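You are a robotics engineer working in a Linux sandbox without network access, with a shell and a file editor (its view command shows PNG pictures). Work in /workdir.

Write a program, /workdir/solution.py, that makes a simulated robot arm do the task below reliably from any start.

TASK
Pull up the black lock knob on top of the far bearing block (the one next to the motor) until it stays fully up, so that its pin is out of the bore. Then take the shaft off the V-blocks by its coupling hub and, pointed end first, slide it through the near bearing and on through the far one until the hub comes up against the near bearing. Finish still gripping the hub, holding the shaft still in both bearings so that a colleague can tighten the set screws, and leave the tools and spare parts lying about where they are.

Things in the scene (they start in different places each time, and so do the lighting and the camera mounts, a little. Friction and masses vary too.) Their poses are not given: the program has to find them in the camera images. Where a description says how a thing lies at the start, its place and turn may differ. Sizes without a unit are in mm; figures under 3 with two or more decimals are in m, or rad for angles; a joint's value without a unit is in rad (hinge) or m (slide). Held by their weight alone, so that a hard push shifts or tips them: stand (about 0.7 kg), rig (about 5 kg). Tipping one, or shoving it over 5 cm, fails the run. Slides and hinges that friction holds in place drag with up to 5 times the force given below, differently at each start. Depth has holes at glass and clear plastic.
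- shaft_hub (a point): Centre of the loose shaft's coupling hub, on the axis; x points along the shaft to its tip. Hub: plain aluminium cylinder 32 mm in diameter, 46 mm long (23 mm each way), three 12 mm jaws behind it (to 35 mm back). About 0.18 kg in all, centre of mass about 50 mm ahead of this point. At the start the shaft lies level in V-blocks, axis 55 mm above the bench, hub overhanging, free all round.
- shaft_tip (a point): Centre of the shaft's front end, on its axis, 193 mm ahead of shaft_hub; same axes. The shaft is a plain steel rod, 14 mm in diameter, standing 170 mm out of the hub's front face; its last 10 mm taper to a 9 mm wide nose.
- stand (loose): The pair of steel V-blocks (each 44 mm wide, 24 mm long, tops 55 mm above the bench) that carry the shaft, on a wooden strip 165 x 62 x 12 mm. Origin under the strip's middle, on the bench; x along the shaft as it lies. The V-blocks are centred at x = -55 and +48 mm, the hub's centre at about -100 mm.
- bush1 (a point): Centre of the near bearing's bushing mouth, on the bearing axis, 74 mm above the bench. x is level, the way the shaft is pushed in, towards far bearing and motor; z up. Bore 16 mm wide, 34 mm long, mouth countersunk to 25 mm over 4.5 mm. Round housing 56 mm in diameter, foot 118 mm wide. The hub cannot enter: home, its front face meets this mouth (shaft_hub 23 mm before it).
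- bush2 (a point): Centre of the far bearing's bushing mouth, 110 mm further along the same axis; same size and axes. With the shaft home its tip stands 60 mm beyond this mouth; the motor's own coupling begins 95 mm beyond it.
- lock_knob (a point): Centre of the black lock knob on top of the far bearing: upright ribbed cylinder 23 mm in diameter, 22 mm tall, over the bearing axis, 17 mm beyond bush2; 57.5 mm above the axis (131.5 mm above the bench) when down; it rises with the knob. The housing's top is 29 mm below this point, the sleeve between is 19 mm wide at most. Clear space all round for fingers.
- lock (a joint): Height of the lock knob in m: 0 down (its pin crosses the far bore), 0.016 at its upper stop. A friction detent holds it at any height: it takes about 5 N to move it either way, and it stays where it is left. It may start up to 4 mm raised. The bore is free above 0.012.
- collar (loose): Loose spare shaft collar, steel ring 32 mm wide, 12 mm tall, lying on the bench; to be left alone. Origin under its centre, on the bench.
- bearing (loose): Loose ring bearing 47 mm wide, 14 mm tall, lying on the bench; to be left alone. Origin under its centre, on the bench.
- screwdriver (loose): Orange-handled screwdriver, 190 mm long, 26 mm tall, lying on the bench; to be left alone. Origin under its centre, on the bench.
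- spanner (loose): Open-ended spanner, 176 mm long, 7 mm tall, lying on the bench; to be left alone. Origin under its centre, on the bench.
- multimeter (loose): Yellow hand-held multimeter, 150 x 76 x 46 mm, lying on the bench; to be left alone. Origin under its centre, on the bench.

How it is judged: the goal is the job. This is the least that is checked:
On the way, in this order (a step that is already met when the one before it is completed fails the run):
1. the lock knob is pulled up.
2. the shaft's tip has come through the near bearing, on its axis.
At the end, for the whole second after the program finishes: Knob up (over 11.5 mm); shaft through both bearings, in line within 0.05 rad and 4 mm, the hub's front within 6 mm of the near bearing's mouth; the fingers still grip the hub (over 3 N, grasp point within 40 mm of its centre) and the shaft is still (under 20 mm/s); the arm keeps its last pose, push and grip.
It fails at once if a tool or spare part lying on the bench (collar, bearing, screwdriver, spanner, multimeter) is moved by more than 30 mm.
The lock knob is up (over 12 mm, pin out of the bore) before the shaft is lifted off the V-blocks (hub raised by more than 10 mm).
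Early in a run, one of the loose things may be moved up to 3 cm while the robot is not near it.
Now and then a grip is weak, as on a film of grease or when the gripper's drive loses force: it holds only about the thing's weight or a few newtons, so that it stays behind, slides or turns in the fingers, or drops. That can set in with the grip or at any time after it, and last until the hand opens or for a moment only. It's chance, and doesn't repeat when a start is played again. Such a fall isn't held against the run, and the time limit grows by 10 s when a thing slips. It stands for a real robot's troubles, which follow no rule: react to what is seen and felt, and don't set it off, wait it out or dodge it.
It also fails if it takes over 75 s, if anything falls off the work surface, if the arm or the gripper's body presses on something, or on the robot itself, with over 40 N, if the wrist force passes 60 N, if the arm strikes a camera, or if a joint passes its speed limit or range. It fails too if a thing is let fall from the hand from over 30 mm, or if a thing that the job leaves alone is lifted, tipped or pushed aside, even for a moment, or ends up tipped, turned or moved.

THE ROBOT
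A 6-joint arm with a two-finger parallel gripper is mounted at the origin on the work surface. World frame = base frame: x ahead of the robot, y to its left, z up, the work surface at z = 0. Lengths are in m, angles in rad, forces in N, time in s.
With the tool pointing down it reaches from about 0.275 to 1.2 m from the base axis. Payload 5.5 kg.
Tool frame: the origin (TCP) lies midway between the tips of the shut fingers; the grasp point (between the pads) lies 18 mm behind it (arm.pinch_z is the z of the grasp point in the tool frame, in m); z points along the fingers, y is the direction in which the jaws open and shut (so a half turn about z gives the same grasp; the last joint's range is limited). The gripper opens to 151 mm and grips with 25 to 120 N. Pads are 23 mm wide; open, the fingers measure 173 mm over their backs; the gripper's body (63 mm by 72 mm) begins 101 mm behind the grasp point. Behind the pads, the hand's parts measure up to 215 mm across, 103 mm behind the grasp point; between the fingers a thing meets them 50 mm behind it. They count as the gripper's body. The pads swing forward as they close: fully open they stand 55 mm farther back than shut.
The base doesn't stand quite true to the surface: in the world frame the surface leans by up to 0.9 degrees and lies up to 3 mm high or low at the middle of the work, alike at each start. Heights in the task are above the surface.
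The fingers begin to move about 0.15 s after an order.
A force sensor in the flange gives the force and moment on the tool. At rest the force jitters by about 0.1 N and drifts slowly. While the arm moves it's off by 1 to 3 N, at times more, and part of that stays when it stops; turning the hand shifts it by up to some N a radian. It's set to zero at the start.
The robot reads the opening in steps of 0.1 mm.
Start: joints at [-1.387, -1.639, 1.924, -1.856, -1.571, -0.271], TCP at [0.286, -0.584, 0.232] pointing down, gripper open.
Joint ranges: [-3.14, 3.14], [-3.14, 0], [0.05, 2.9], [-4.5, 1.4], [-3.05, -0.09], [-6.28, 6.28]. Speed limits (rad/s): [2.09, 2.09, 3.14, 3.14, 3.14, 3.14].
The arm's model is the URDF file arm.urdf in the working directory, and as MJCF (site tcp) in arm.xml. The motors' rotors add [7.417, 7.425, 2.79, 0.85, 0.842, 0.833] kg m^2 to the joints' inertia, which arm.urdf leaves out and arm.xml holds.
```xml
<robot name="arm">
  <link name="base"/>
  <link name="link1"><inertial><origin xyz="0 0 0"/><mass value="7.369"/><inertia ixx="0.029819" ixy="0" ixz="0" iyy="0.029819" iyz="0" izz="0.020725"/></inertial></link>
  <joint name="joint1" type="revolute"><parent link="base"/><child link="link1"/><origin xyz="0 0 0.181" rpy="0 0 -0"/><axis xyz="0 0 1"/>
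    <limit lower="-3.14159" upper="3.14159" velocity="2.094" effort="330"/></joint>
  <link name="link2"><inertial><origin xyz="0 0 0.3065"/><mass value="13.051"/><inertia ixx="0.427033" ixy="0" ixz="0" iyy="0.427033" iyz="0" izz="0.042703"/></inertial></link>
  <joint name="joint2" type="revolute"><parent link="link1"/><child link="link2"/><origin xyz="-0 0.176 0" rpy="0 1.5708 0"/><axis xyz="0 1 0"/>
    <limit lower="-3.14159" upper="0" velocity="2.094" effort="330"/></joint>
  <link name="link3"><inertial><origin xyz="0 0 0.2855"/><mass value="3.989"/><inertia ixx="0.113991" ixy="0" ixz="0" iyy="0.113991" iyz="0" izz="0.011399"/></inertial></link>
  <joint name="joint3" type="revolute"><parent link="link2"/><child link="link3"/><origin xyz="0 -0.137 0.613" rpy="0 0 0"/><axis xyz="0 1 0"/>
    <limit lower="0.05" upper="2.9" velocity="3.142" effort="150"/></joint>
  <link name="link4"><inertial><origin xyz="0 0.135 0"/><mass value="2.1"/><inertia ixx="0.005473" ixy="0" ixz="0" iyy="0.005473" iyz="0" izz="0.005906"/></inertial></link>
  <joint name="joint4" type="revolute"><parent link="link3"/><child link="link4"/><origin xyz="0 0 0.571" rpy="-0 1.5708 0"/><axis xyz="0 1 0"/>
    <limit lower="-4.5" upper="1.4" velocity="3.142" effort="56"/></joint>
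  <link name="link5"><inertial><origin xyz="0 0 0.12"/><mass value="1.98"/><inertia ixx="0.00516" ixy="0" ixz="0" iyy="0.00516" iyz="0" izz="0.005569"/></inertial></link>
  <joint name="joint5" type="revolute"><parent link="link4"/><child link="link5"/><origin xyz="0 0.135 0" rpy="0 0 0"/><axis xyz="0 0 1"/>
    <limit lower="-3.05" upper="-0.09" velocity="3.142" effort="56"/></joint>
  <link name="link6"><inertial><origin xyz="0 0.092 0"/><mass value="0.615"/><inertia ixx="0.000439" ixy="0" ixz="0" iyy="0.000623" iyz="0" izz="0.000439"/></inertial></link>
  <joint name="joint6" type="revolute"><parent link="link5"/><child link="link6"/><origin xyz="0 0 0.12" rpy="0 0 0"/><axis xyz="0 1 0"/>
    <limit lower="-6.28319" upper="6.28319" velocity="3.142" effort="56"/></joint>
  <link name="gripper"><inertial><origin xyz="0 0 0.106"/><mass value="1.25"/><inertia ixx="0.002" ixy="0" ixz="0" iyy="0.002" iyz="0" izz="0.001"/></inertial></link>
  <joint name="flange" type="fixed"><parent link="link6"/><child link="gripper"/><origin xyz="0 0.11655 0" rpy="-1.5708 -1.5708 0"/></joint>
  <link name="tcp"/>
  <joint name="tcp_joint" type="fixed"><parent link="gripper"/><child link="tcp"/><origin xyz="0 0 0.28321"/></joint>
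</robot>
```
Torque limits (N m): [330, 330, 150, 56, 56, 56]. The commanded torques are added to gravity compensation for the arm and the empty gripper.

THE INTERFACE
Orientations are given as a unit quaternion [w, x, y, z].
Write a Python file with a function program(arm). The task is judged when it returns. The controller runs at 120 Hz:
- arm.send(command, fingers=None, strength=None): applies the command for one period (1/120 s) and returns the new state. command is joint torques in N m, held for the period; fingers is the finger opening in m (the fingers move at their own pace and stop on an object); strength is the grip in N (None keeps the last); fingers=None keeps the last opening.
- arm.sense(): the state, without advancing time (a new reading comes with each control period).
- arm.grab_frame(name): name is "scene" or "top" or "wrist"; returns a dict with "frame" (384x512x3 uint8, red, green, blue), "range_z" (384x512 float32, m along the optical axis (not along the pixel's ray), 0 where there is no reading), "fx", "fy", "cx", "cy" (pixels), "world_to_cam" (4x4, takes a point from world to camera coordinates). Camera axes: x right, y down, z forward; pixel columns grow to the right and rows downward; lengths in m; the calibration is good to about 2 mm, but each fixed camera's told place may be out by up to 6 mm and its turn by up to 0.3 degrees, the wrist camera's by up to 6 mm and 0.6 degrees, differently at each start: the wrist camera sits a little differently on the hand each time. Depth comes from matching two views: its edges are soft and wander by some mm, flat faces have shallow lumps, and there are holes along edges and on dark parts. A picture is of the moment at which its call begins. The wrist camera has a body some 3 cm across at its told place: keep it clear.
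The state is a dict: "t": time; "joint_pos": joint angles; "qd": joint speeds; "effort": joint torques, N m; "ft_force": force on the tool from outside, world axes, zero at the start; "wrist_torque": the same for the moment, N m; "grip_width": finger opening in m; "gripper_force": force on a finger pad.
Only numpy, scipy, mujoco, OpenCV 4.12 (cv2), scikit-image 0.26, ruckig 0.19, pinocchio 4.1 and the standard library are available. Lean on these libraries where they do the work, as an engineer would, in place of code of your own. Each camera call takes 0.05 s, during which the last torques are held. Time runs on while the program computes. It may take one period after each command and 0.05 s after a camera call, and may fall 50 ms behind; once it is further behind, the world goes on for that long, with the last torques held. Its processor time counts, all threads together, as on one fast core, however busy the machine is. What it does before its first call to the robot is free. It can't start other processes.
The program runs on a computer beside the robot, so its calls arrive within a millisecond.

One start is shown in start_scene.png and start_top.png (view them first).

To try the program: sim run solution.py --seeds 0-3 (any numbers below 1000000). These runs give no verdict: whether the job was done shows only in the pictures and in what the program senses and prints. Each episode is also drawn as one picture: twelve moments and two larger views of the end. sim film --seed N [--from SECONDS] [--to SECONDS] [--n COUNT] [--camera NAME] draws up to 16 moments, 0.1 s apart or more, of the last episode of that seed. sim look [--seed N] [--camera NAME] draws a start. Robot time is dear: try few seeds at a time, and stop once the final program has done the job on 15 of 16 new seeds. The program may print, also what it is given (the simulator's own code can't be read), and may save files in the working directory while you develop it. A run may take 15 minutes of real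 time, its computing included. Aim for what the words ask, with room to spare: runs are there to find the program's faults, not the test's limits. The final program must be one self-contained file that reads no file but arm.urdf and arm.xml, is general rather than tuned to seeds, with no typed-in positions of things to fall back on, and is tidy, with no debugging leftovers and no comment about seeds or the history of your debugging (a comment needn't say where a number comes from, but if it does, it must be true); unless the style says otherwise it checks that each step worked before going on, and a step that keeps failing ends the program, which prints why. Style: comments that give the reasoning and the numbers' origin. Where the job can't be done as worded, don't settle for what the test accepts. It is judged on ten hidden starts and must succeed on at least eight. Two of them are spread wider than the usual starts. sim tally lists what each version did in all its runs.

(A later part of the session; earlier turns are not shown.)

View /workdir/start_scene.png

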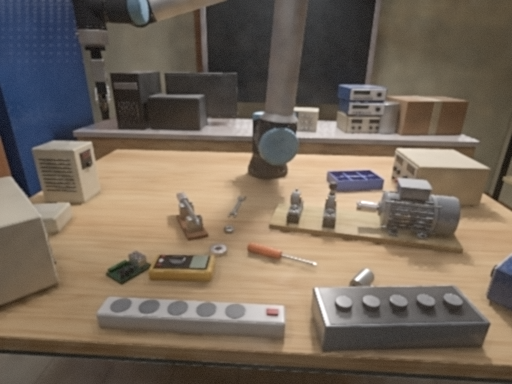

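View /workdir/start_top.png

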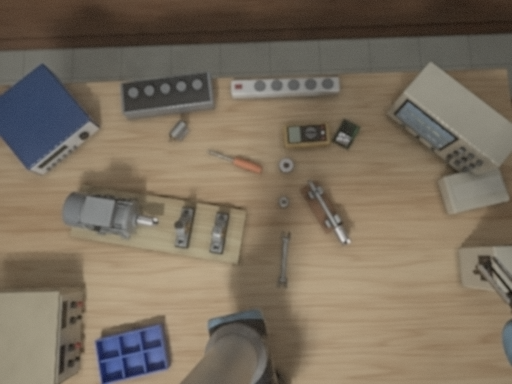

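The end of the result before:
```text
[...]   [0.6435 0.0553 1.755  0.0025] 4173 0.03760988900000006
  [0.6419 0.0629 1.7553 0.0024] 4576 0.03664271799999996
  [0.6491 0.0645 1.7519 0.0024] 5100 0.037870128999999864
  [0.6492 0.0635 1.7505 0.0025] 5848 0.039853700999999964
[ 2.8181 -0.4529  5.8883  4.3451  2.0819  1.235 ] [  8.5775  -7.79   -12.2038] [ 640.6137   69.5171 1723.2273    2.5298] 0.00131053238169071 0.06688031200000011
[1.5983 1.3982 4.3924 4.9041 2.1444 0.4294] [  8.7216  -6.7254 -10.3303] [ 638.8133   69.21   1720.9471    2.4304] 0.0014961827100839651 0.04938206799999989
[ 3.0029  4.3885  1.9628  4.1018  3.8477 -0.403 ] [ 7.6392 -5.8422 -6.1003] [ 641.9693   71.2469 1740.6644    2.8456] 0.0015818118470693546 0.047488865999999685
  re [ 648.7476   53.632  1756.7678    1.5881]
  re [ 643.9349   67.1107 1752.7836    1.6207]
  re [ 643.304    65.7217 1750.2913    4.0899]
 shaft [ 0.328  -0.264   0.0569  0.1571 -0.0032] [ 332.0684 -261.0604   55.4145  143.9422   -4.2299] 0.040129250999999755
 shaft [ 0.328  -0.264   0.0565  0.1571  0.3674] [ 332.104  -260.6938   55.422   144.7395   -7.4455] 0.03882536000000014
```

```bash
cd /workdir; python - <<'E'
s=open('solution.py').read()
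a=s.index('def calibrate'); b=s.index('# =============================================================== the shaft')
s=s[:a]+'''def calibrate(sightings):
    """Camera mounting error, bench plane, rig and worst misfit from several wrist views.

    A sighting is a view with the plane and the rig fitted to it alone. A mounting error
    turns with the hand while the scene does not, which tells the two apart."""
    # Marks in the rig's frame: the two bearings, and the bench out to the picture's edges.
    bearings = np.array([[0, 0, 0], [KNOB_X, 0, 0]])
    bench = np.array([[x, y, -AXIS_HEIGHT] for x in (-0.08, 0.22) for y in (-0.15, 0.15)])
    in_camera = [apply(np.linalg.inv(view.to_bench(plane, np.zeros(6))) @ matrix(rig_pose(rig)), np.r_[bearings, bench])
                 for view, plane, rig in sightings]

    def residuals(u):
        out = []
        for (view, _, _), marks in zip(sightings, in_camera):
            marks = local(rig_pose(u[9:]), apply(view.to_bench(u[6:9], u[:6]), marks))
            out += [(marks[:2] - bearings)[:, :2].ravel(), marks[2:, 2] + AXIS_HEIGHT]
        return np.concatenate(out)

    _, plane, rig = sightings[-1]
    fit = least_squares(residuals, np.r_[np.zeros(6), plane, rig[:3]], method="lm")
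    return fit.x[:6], fit.x[6:9], np.r_[fit.x[9:], rig[3]], np.abs(fit.fun).max()


'''+s[b:]
s=s.replace('''def robust_fit(residuals, start, scales=(0.003, 0.001)):''','def robust_fit(residuals, start):').replace("for scale in scales:","for scale in (0.003, 0.001):")
s=s.replace("xs = np.linspace(0.06, 0.17, 12)","xs = np.linspace(0.06, 0.12, 9)")
s=s.replace('''    """Fit (x, y, yaw, lock) to a wrist cloud. Also returns the indices of its inliers."""''','''    """Fit (x, y, yaw, lock) to a wrist cloud."""''')
s=s.replace('''    index = np.flatnonzero(points[:, 2] > AXIS_HEIGHT + 0.003)      # clear of the feet
''','''    points = points[points[:, 2] > AXIS_HEIGHT + 0.003]     # clear of the feet
''').replace('''        near = index[np.abs(rig_distance(unknowns, points[index])) < gate]
''','''        near = points[np.abs(rig_distance(unknowns, points)) < gate]
''').replace("chosen = points[thin(near, 900)]","chosen = thin(near, 1500)").replace("return unknowns, near","return unknowns")
s=s.replace("self.rig, _ = fit_rig","self.rig = fit_rig")
a=s.index("            views, on_bench, on_rig = [], [], []"); b=s.index("            # The mounting is promised")
s=s[:a]+'''            sightings = []
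            for turn, pitch in ((-np.pi, 0), (-np.pi / 2, -0.35), (0, 0)):
                self.view_rig(self.rig[2] + turn, pitch)
                view, _ = robot.look()
                plane = fit_plane(view)
                self.rig = fit_rig(view.cloud(plane), self.rig)
                sightings.append((view, plane, self.rig))
            error, plane, self.rig, misfit = calibrate(sightings)
'''+s[b:]
s=s.replace("misfit < 0.0008","misfit < 0.002").replace("for view in views:","for view, _, _ in sightings:")
open('solution.py','w').write(s)
E
cd dev; cat > t4.py <<'E'
import sys; sys.path.insert(0,'..')
from util import *
import solution as S, time
for p in sorted(glob.glob('../data/c1*')):
    d=pickle.load(open(p,'rb'))
    v=S.View(d['top']);pl=S.fit_plane(v);H=S.HeightMap(v.cloud(pl));rig=S.spot_rig(H);sh=S.spot_shaft(H)
    A=[]
    for i in (2,3,4,5):
        v=S.View(d['v'][i]);q=S.fit_plane(v);u=S.fit_rig(v.cloud(q),rig);A.append((v,q,u));print(' ',q*1e3,u*1e3)
    for idx in ((0,1,2,3),(0,1,3),(0,2,3)):
        t=time.process_time();e,q,u,m=S.calibrate([A[i] for i in idx]);print(e*1e3,q*1e3,u*1e3,m,time.process_time()-t)
    for v,_,_ in A: print('  re',S.fit_rig(v.cloud(q,e),u)*1e3)
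    for i in (0,1):
        t=time.process_time();P=S.View(d['v'][i]).cloud(q,e);c=S.spot_shaft(S.HeightMap(P),sh[0],.06)[0];print(' shaft',c,S.fit_shaft(P[P[:,2]>.004],c,.05)*1e3,time.process_time()-t)
E
OMP_NUM_THREADS=1 OPENBLAS_NUM_THREADS=1 python t4.py
```

```text
  [ -1.1303 -10.7427  -0.6178] [ 476.787   144.9608 1378.8183    2.5536]
  [ 7.3859 -0.6207 -7.136 ] [ 473.4147  149.2925 1381.1239    2.3937]
  [17.19   -9.1262 -9.9874] [ 478.2384  153.6238 1379.9225    2.4582]
  [17.6972 -9.2656 -8.9008] [ 477.7342  152.4462 1377.3795    2.0974]
[-3.6962 -3.6693  0.3324  2.3512  7.268   5.9707] [ 8.0548 -9.9328 -7.2671] [ 477.3277  149.1842 1377.2594    2.0974] 0.0003272187930588033 0.008036885999999965
[-3.7032 -2.7432 -1.0953  2.4129  7.5565  5.4868] [ 8.1737 -9.9688 -5.6705] [ 477.1925  148.8761 1377.9081    2.0974] 0.00012990353273292573 0.005514103999999964
[-3.531  -3.9028  0.8037  2.3843  7.1741  6.1244] [ 8.0046 -9.9774 -7.7701] [ 477.2334  149.3583 1376.7834    2.0974] 0.00011696759181608562 0.005730235000000028
  re [ 477.1556  149.2959 1376.1309    2.6068]
  re [ 477.4604  148.6801 1376.9581    2.4605]
  re [ 477.2068  149.3627 1376.133     2.5405]
  re [ 477.066   149.391  1376.4187    1.9836]
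 shaft [ 0.356  -0.24    0.0556  0.3665 -0.0102] [ 363.9186 -239.8864   54.6082  395.1892   -2.452 ] 0.03675160799999999
 shaft [ 0.356  -0.24    0.0558  0.3665 -0.0122] [ 364.5398 -239.434    54.8964  393.7651   -3.9555] 0.03519552699999995
  [  6.0187 -13.6782  -3.9365] [ 643.3705   55.2557 1754.5749    2.4371]
  [ 4.5238 -7.9827 -3.7299] [ 641.8419   62.814  1754.993     2.3818]
  [10.1612 -6.1415 -7.5037] [ 649.1429   64.4679 1752.5412    2.4526]
  [11.3097 -6.0452 -7.146 ] [ 649.2672   63.6116 1750.6696    2.4515]
[ 3.0536 -2.6143  0.2167  3.1062  1.5218  4.1208] [ 8.139  -9.9905 -7.2039] [ 645.987    59.7473 1750.2339    2.4515] 0.00013994928023397524 0.008381975999999902
[ 3.0833 -2.4882 -0.0057  3.0722  1.4711  4.2261] [  8.1253 -10.0283  -6.9479] [ 645.9919   59.6906 1750.4458    2.4515] 0.00013146417903296272 0.006596655000000062
[ 3.0406 -2.6517  0.2632  3.1319  1.601   4.0895] [ 8.1065 -9.983  -7.2678] [ 645.9392   59.7468 1749.8192    2.4515] 0.0001277035237686741 0.0059378350000001134
  re [ 646.0498   59.7334 1751.6652    2.5618]
  re [ 646.2878   59.561  1752.2103    2.4764]
  re [ 645.8523   59.8165 1749.0464    2.5231]
  re [ 645.8842   59.7915 1749.5704    2.3526]
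 shaft [ 0.332  -0.26    0.0559  0.1047  0.0016] [ 338.726  -259.4811   54.53    140.3067   -3.1116] 0.04001511099999999
 shaft [ 0.336  -0.264   0.0552  0.2094 -0.0114] [ 338.8272 -259.33     54.5809  137.9412   -4.823 ] 0.03947407999999997
```

```bash
cd /workdir; python dev/mk.py; sim run dev/run.py --seeds 0-1
```

```text
seed 0: ran (35.07 s, 0.24 s of it while the program computed)
  peaks (forces smoothed over 0.04 s; joint_speed as a share of its limit): {'wrist_N': 8.03, 'joint_speed': 0.61}
  printed:
      6.2 s: the views of the rig do not agree; looking again
     16.9 s: the knob is 2.3 mm up
     21.0 s: the knob is 2.2 mm up
     25.2 s: the knob is 1.9 mm up
     29.3 s: the knob is 1.7 mm up
     33.5 s: the knob is 1.5 mm up
     33.5 s: stopped: the lock knob does not come fully up
    data/r_23120_477_149.pkl mount [-3.44 -3.33 -1.15  2.37  6.97  6.84] plane [ 7.97 -9.87 -5.69] rig [ 477.31  149.48 1376.48    1.52] held None
seed 1: ran (28.73 s, 0.28 s of it while the program computed)
  peaks (forces smoothed over 0.04 s; joint_speed as a share of its limit): {'wrist_N': 8.17, 'joint_speed': 0.56}
  printed:
     10.5 s: the knob is 2.2 mm up
     14.7 s: the knob is 2.1 mm up
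     18.8 s: the knob is 1.9 mm up
     23.0 s: the knob is 1.7 mm up
     27.1 s: the knob is 1.8 mm up
     27.1 s: stopped: the lock knob does not come fully up
    data/r_23114_646_60.pkl mount [ 3.13 -2.23 -0.38  3.13  1.19  4.78] plane [ 8.15 -9.9  -6.5 ] rig [ 645.77   59.7  1749.71    1.77] held None
seed 0 drawn, picture: /workdir/pics/film_9_0.png
seed 1 drawn, picture: /workdir/pics/film_9_1.png
2 run
```

```bash
cd /workdir/dev; cat > show.py <<'E'
import sys; sys.path.insert(0,'..')
from util import *
import solution as S
d=pickle.load(open(glob.glob('../data/r_*'+sys.argv[1]+'*')[-1],'rb'));t0,t1=map(float,sys.argv[2:4])
L=[l for l in d['L'] if t0<=l[0]['t']<=t1];g=lambda k:np.array([l[0][k] for l in L]);t=g('t')
hand=np.array([S.pose_of(np.linalg.inv(l[4])@l[3]) for l in L]);tg=np.array([l[1] for l in L]);e=tg-hand;e[:,3]=S.wrap(e[:,3])
cv2.imwrite('../m.png',plot([('z',hand[:,2]),('err mm',e[:,:3]*1e3),('err mrad',e[:,3:]*1e3),('spring',[l[2] for l in L]),('F',g('ft_force')),('width',g('grip_width')),('gripF',g('gripper_force'))],x=t))
for tt,h in d['H']:
    if t0<=tt<=t1: print(f'{tt:.2f}',None if h is None else np.round(h*1e3,1))
E
python show.py 23114 5.5 11; sim film --seed 1 --from 6.5 --to 9.5 --n 8 --camera wrist
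```

View /workdir/m.png

```text
picture: /workdir/dev/pics/part_0_1.png
```

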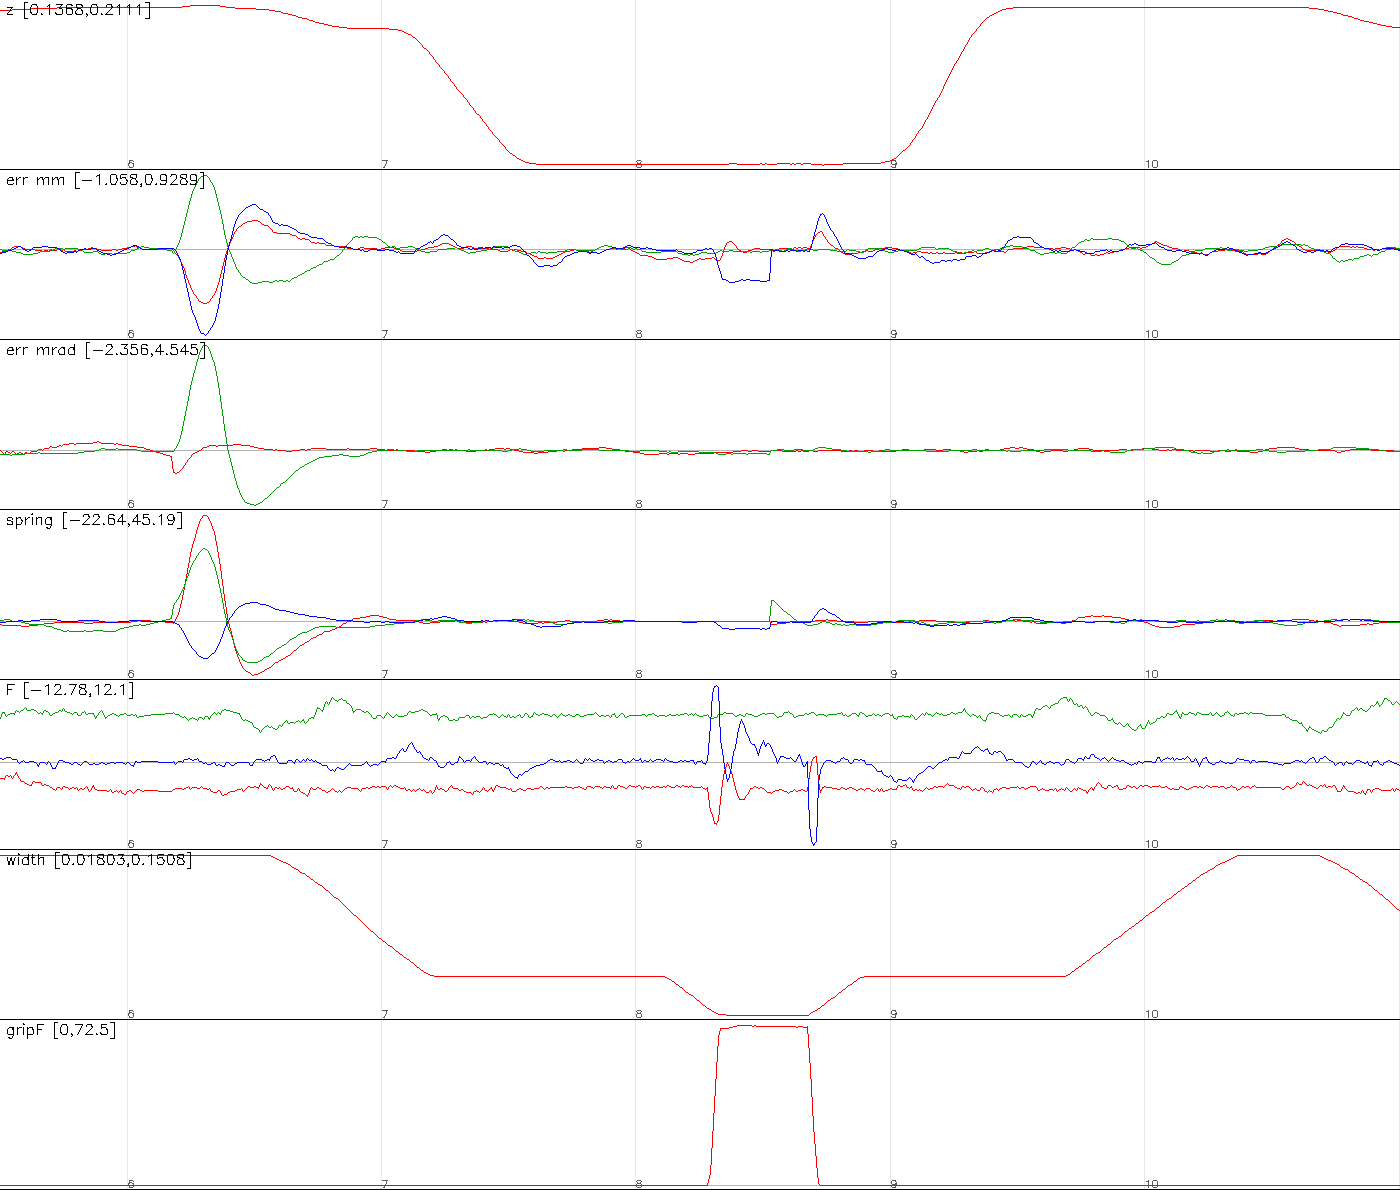

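```bash
cd /workdir/dev; rm -rf pics; cat > t5.py <<'E'
import sys; sys.path.insert(0,'..')
from util import *
import solution as S
d=pickle.load(open(glob.glob('../data/r_23114*')[-1],'rb'))
for l in d['L']:
    if 8.25<l[0]['t']<8.4 or 8.66<l[0]['t']<8.75: print(l[0]['t'],l[0]['grip_width'],l[0]['gripper_force'])
d=pickle.load(open(glob.glob('../data/r_23120*')[-1],'rb'))
v=S.View(d['F'][0][2]);rig=S.spot_rig(S.HeightMap(v.cloud(S.fit_plane(v))));print(rig)
for t,n,f,h in d['F'][1:7]:
    v=S.View(f);q=S.fit_plane(v);print(t,q,S.fit_rig(v.cloud(q),rig),S.fit_rig(v.cloud(d['plane'],d['err']),rig))
cv2.imwrite('../m.png',np.vstack([pair(x[2]) for x in d['F'][1:4]]))
E
python t5.py
```

View /workdir/m.png

```text
8.2583 0.027664 0.0
8.2667 0.02632 0.0
8.275 0.025088 0.0
8.2833 0.023744 0.0
8.2917 0.0224 5.023751726912451
8.3 0.02128 20.830026982429327
8.3083 0.020384 36.55149454090406
8.3167 0.019376 51.92676957290351
8.325 0.01848 66.7533183442356
8.3333 0.018144 70.95212894143515
8.3417 0.018144 70.98526069615644
8.35 0.018144 70.78018830923611
8.3583 0.018032 71.09104426439444
8.3667 0.018032 71.14379470614949
8.375 0.018032 71.37087551654986
8.3833 0.018032 71.75348212895187
8.3917 0.018032 71.90261401139651
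8.6667 0.018032 71.51134982182157
8.675 0.018032 71.60155420058572
8.6833 0.018816 59.25129891751567
8.6917 0.019712 44.1384814720368
8.7 0.020832 27.09743679704843
8.7083 0.021952 10.259595903853551
8.7167 0.023184 0.7932236006877247
8.725 0.024416 0.0
8.7333 0.025759999999999998 0.0
8.7417 0.027104 0.0
[0.4816 0.1678 1.3614 0.0046]
2.7167 [ 0.0173 -0.0094 -0.01  ] [0.4757 0.1705 1.3823 0.0025] [0.4745 0.1662 1.3786 0.0025]
4.45 [ 0.0071 -0.0025 -0.0081] [0.4731 0.1494 1.3825 0.0025] [0.4769 0.1489 1.3759 0.0026]
6.175 [-0.0011 -0.0106 -0.0007] [0.4768 0.1449 1.3814 0.0025] [0.4773 0.1494 1.3776 0.0025]
8.9917 [ 0.0173 -0.0092 -0.0099] [0.4784 0.1538 1.3813 0.0025] [0.4773 0.1494 1.3779 0.0025]
10.7167 [ 0.007  -0.0025 -0.0079] [0.4735 0.15   1.3855 0.0026] [0.4773 0.1495 1.378  0.0027]
12.4417 [-0.0012 -0.0105 -0.0007] [0.4767 0.1449 1.3789 0.0026] [0.4771 0.1494 1.3745 0.0026]
```

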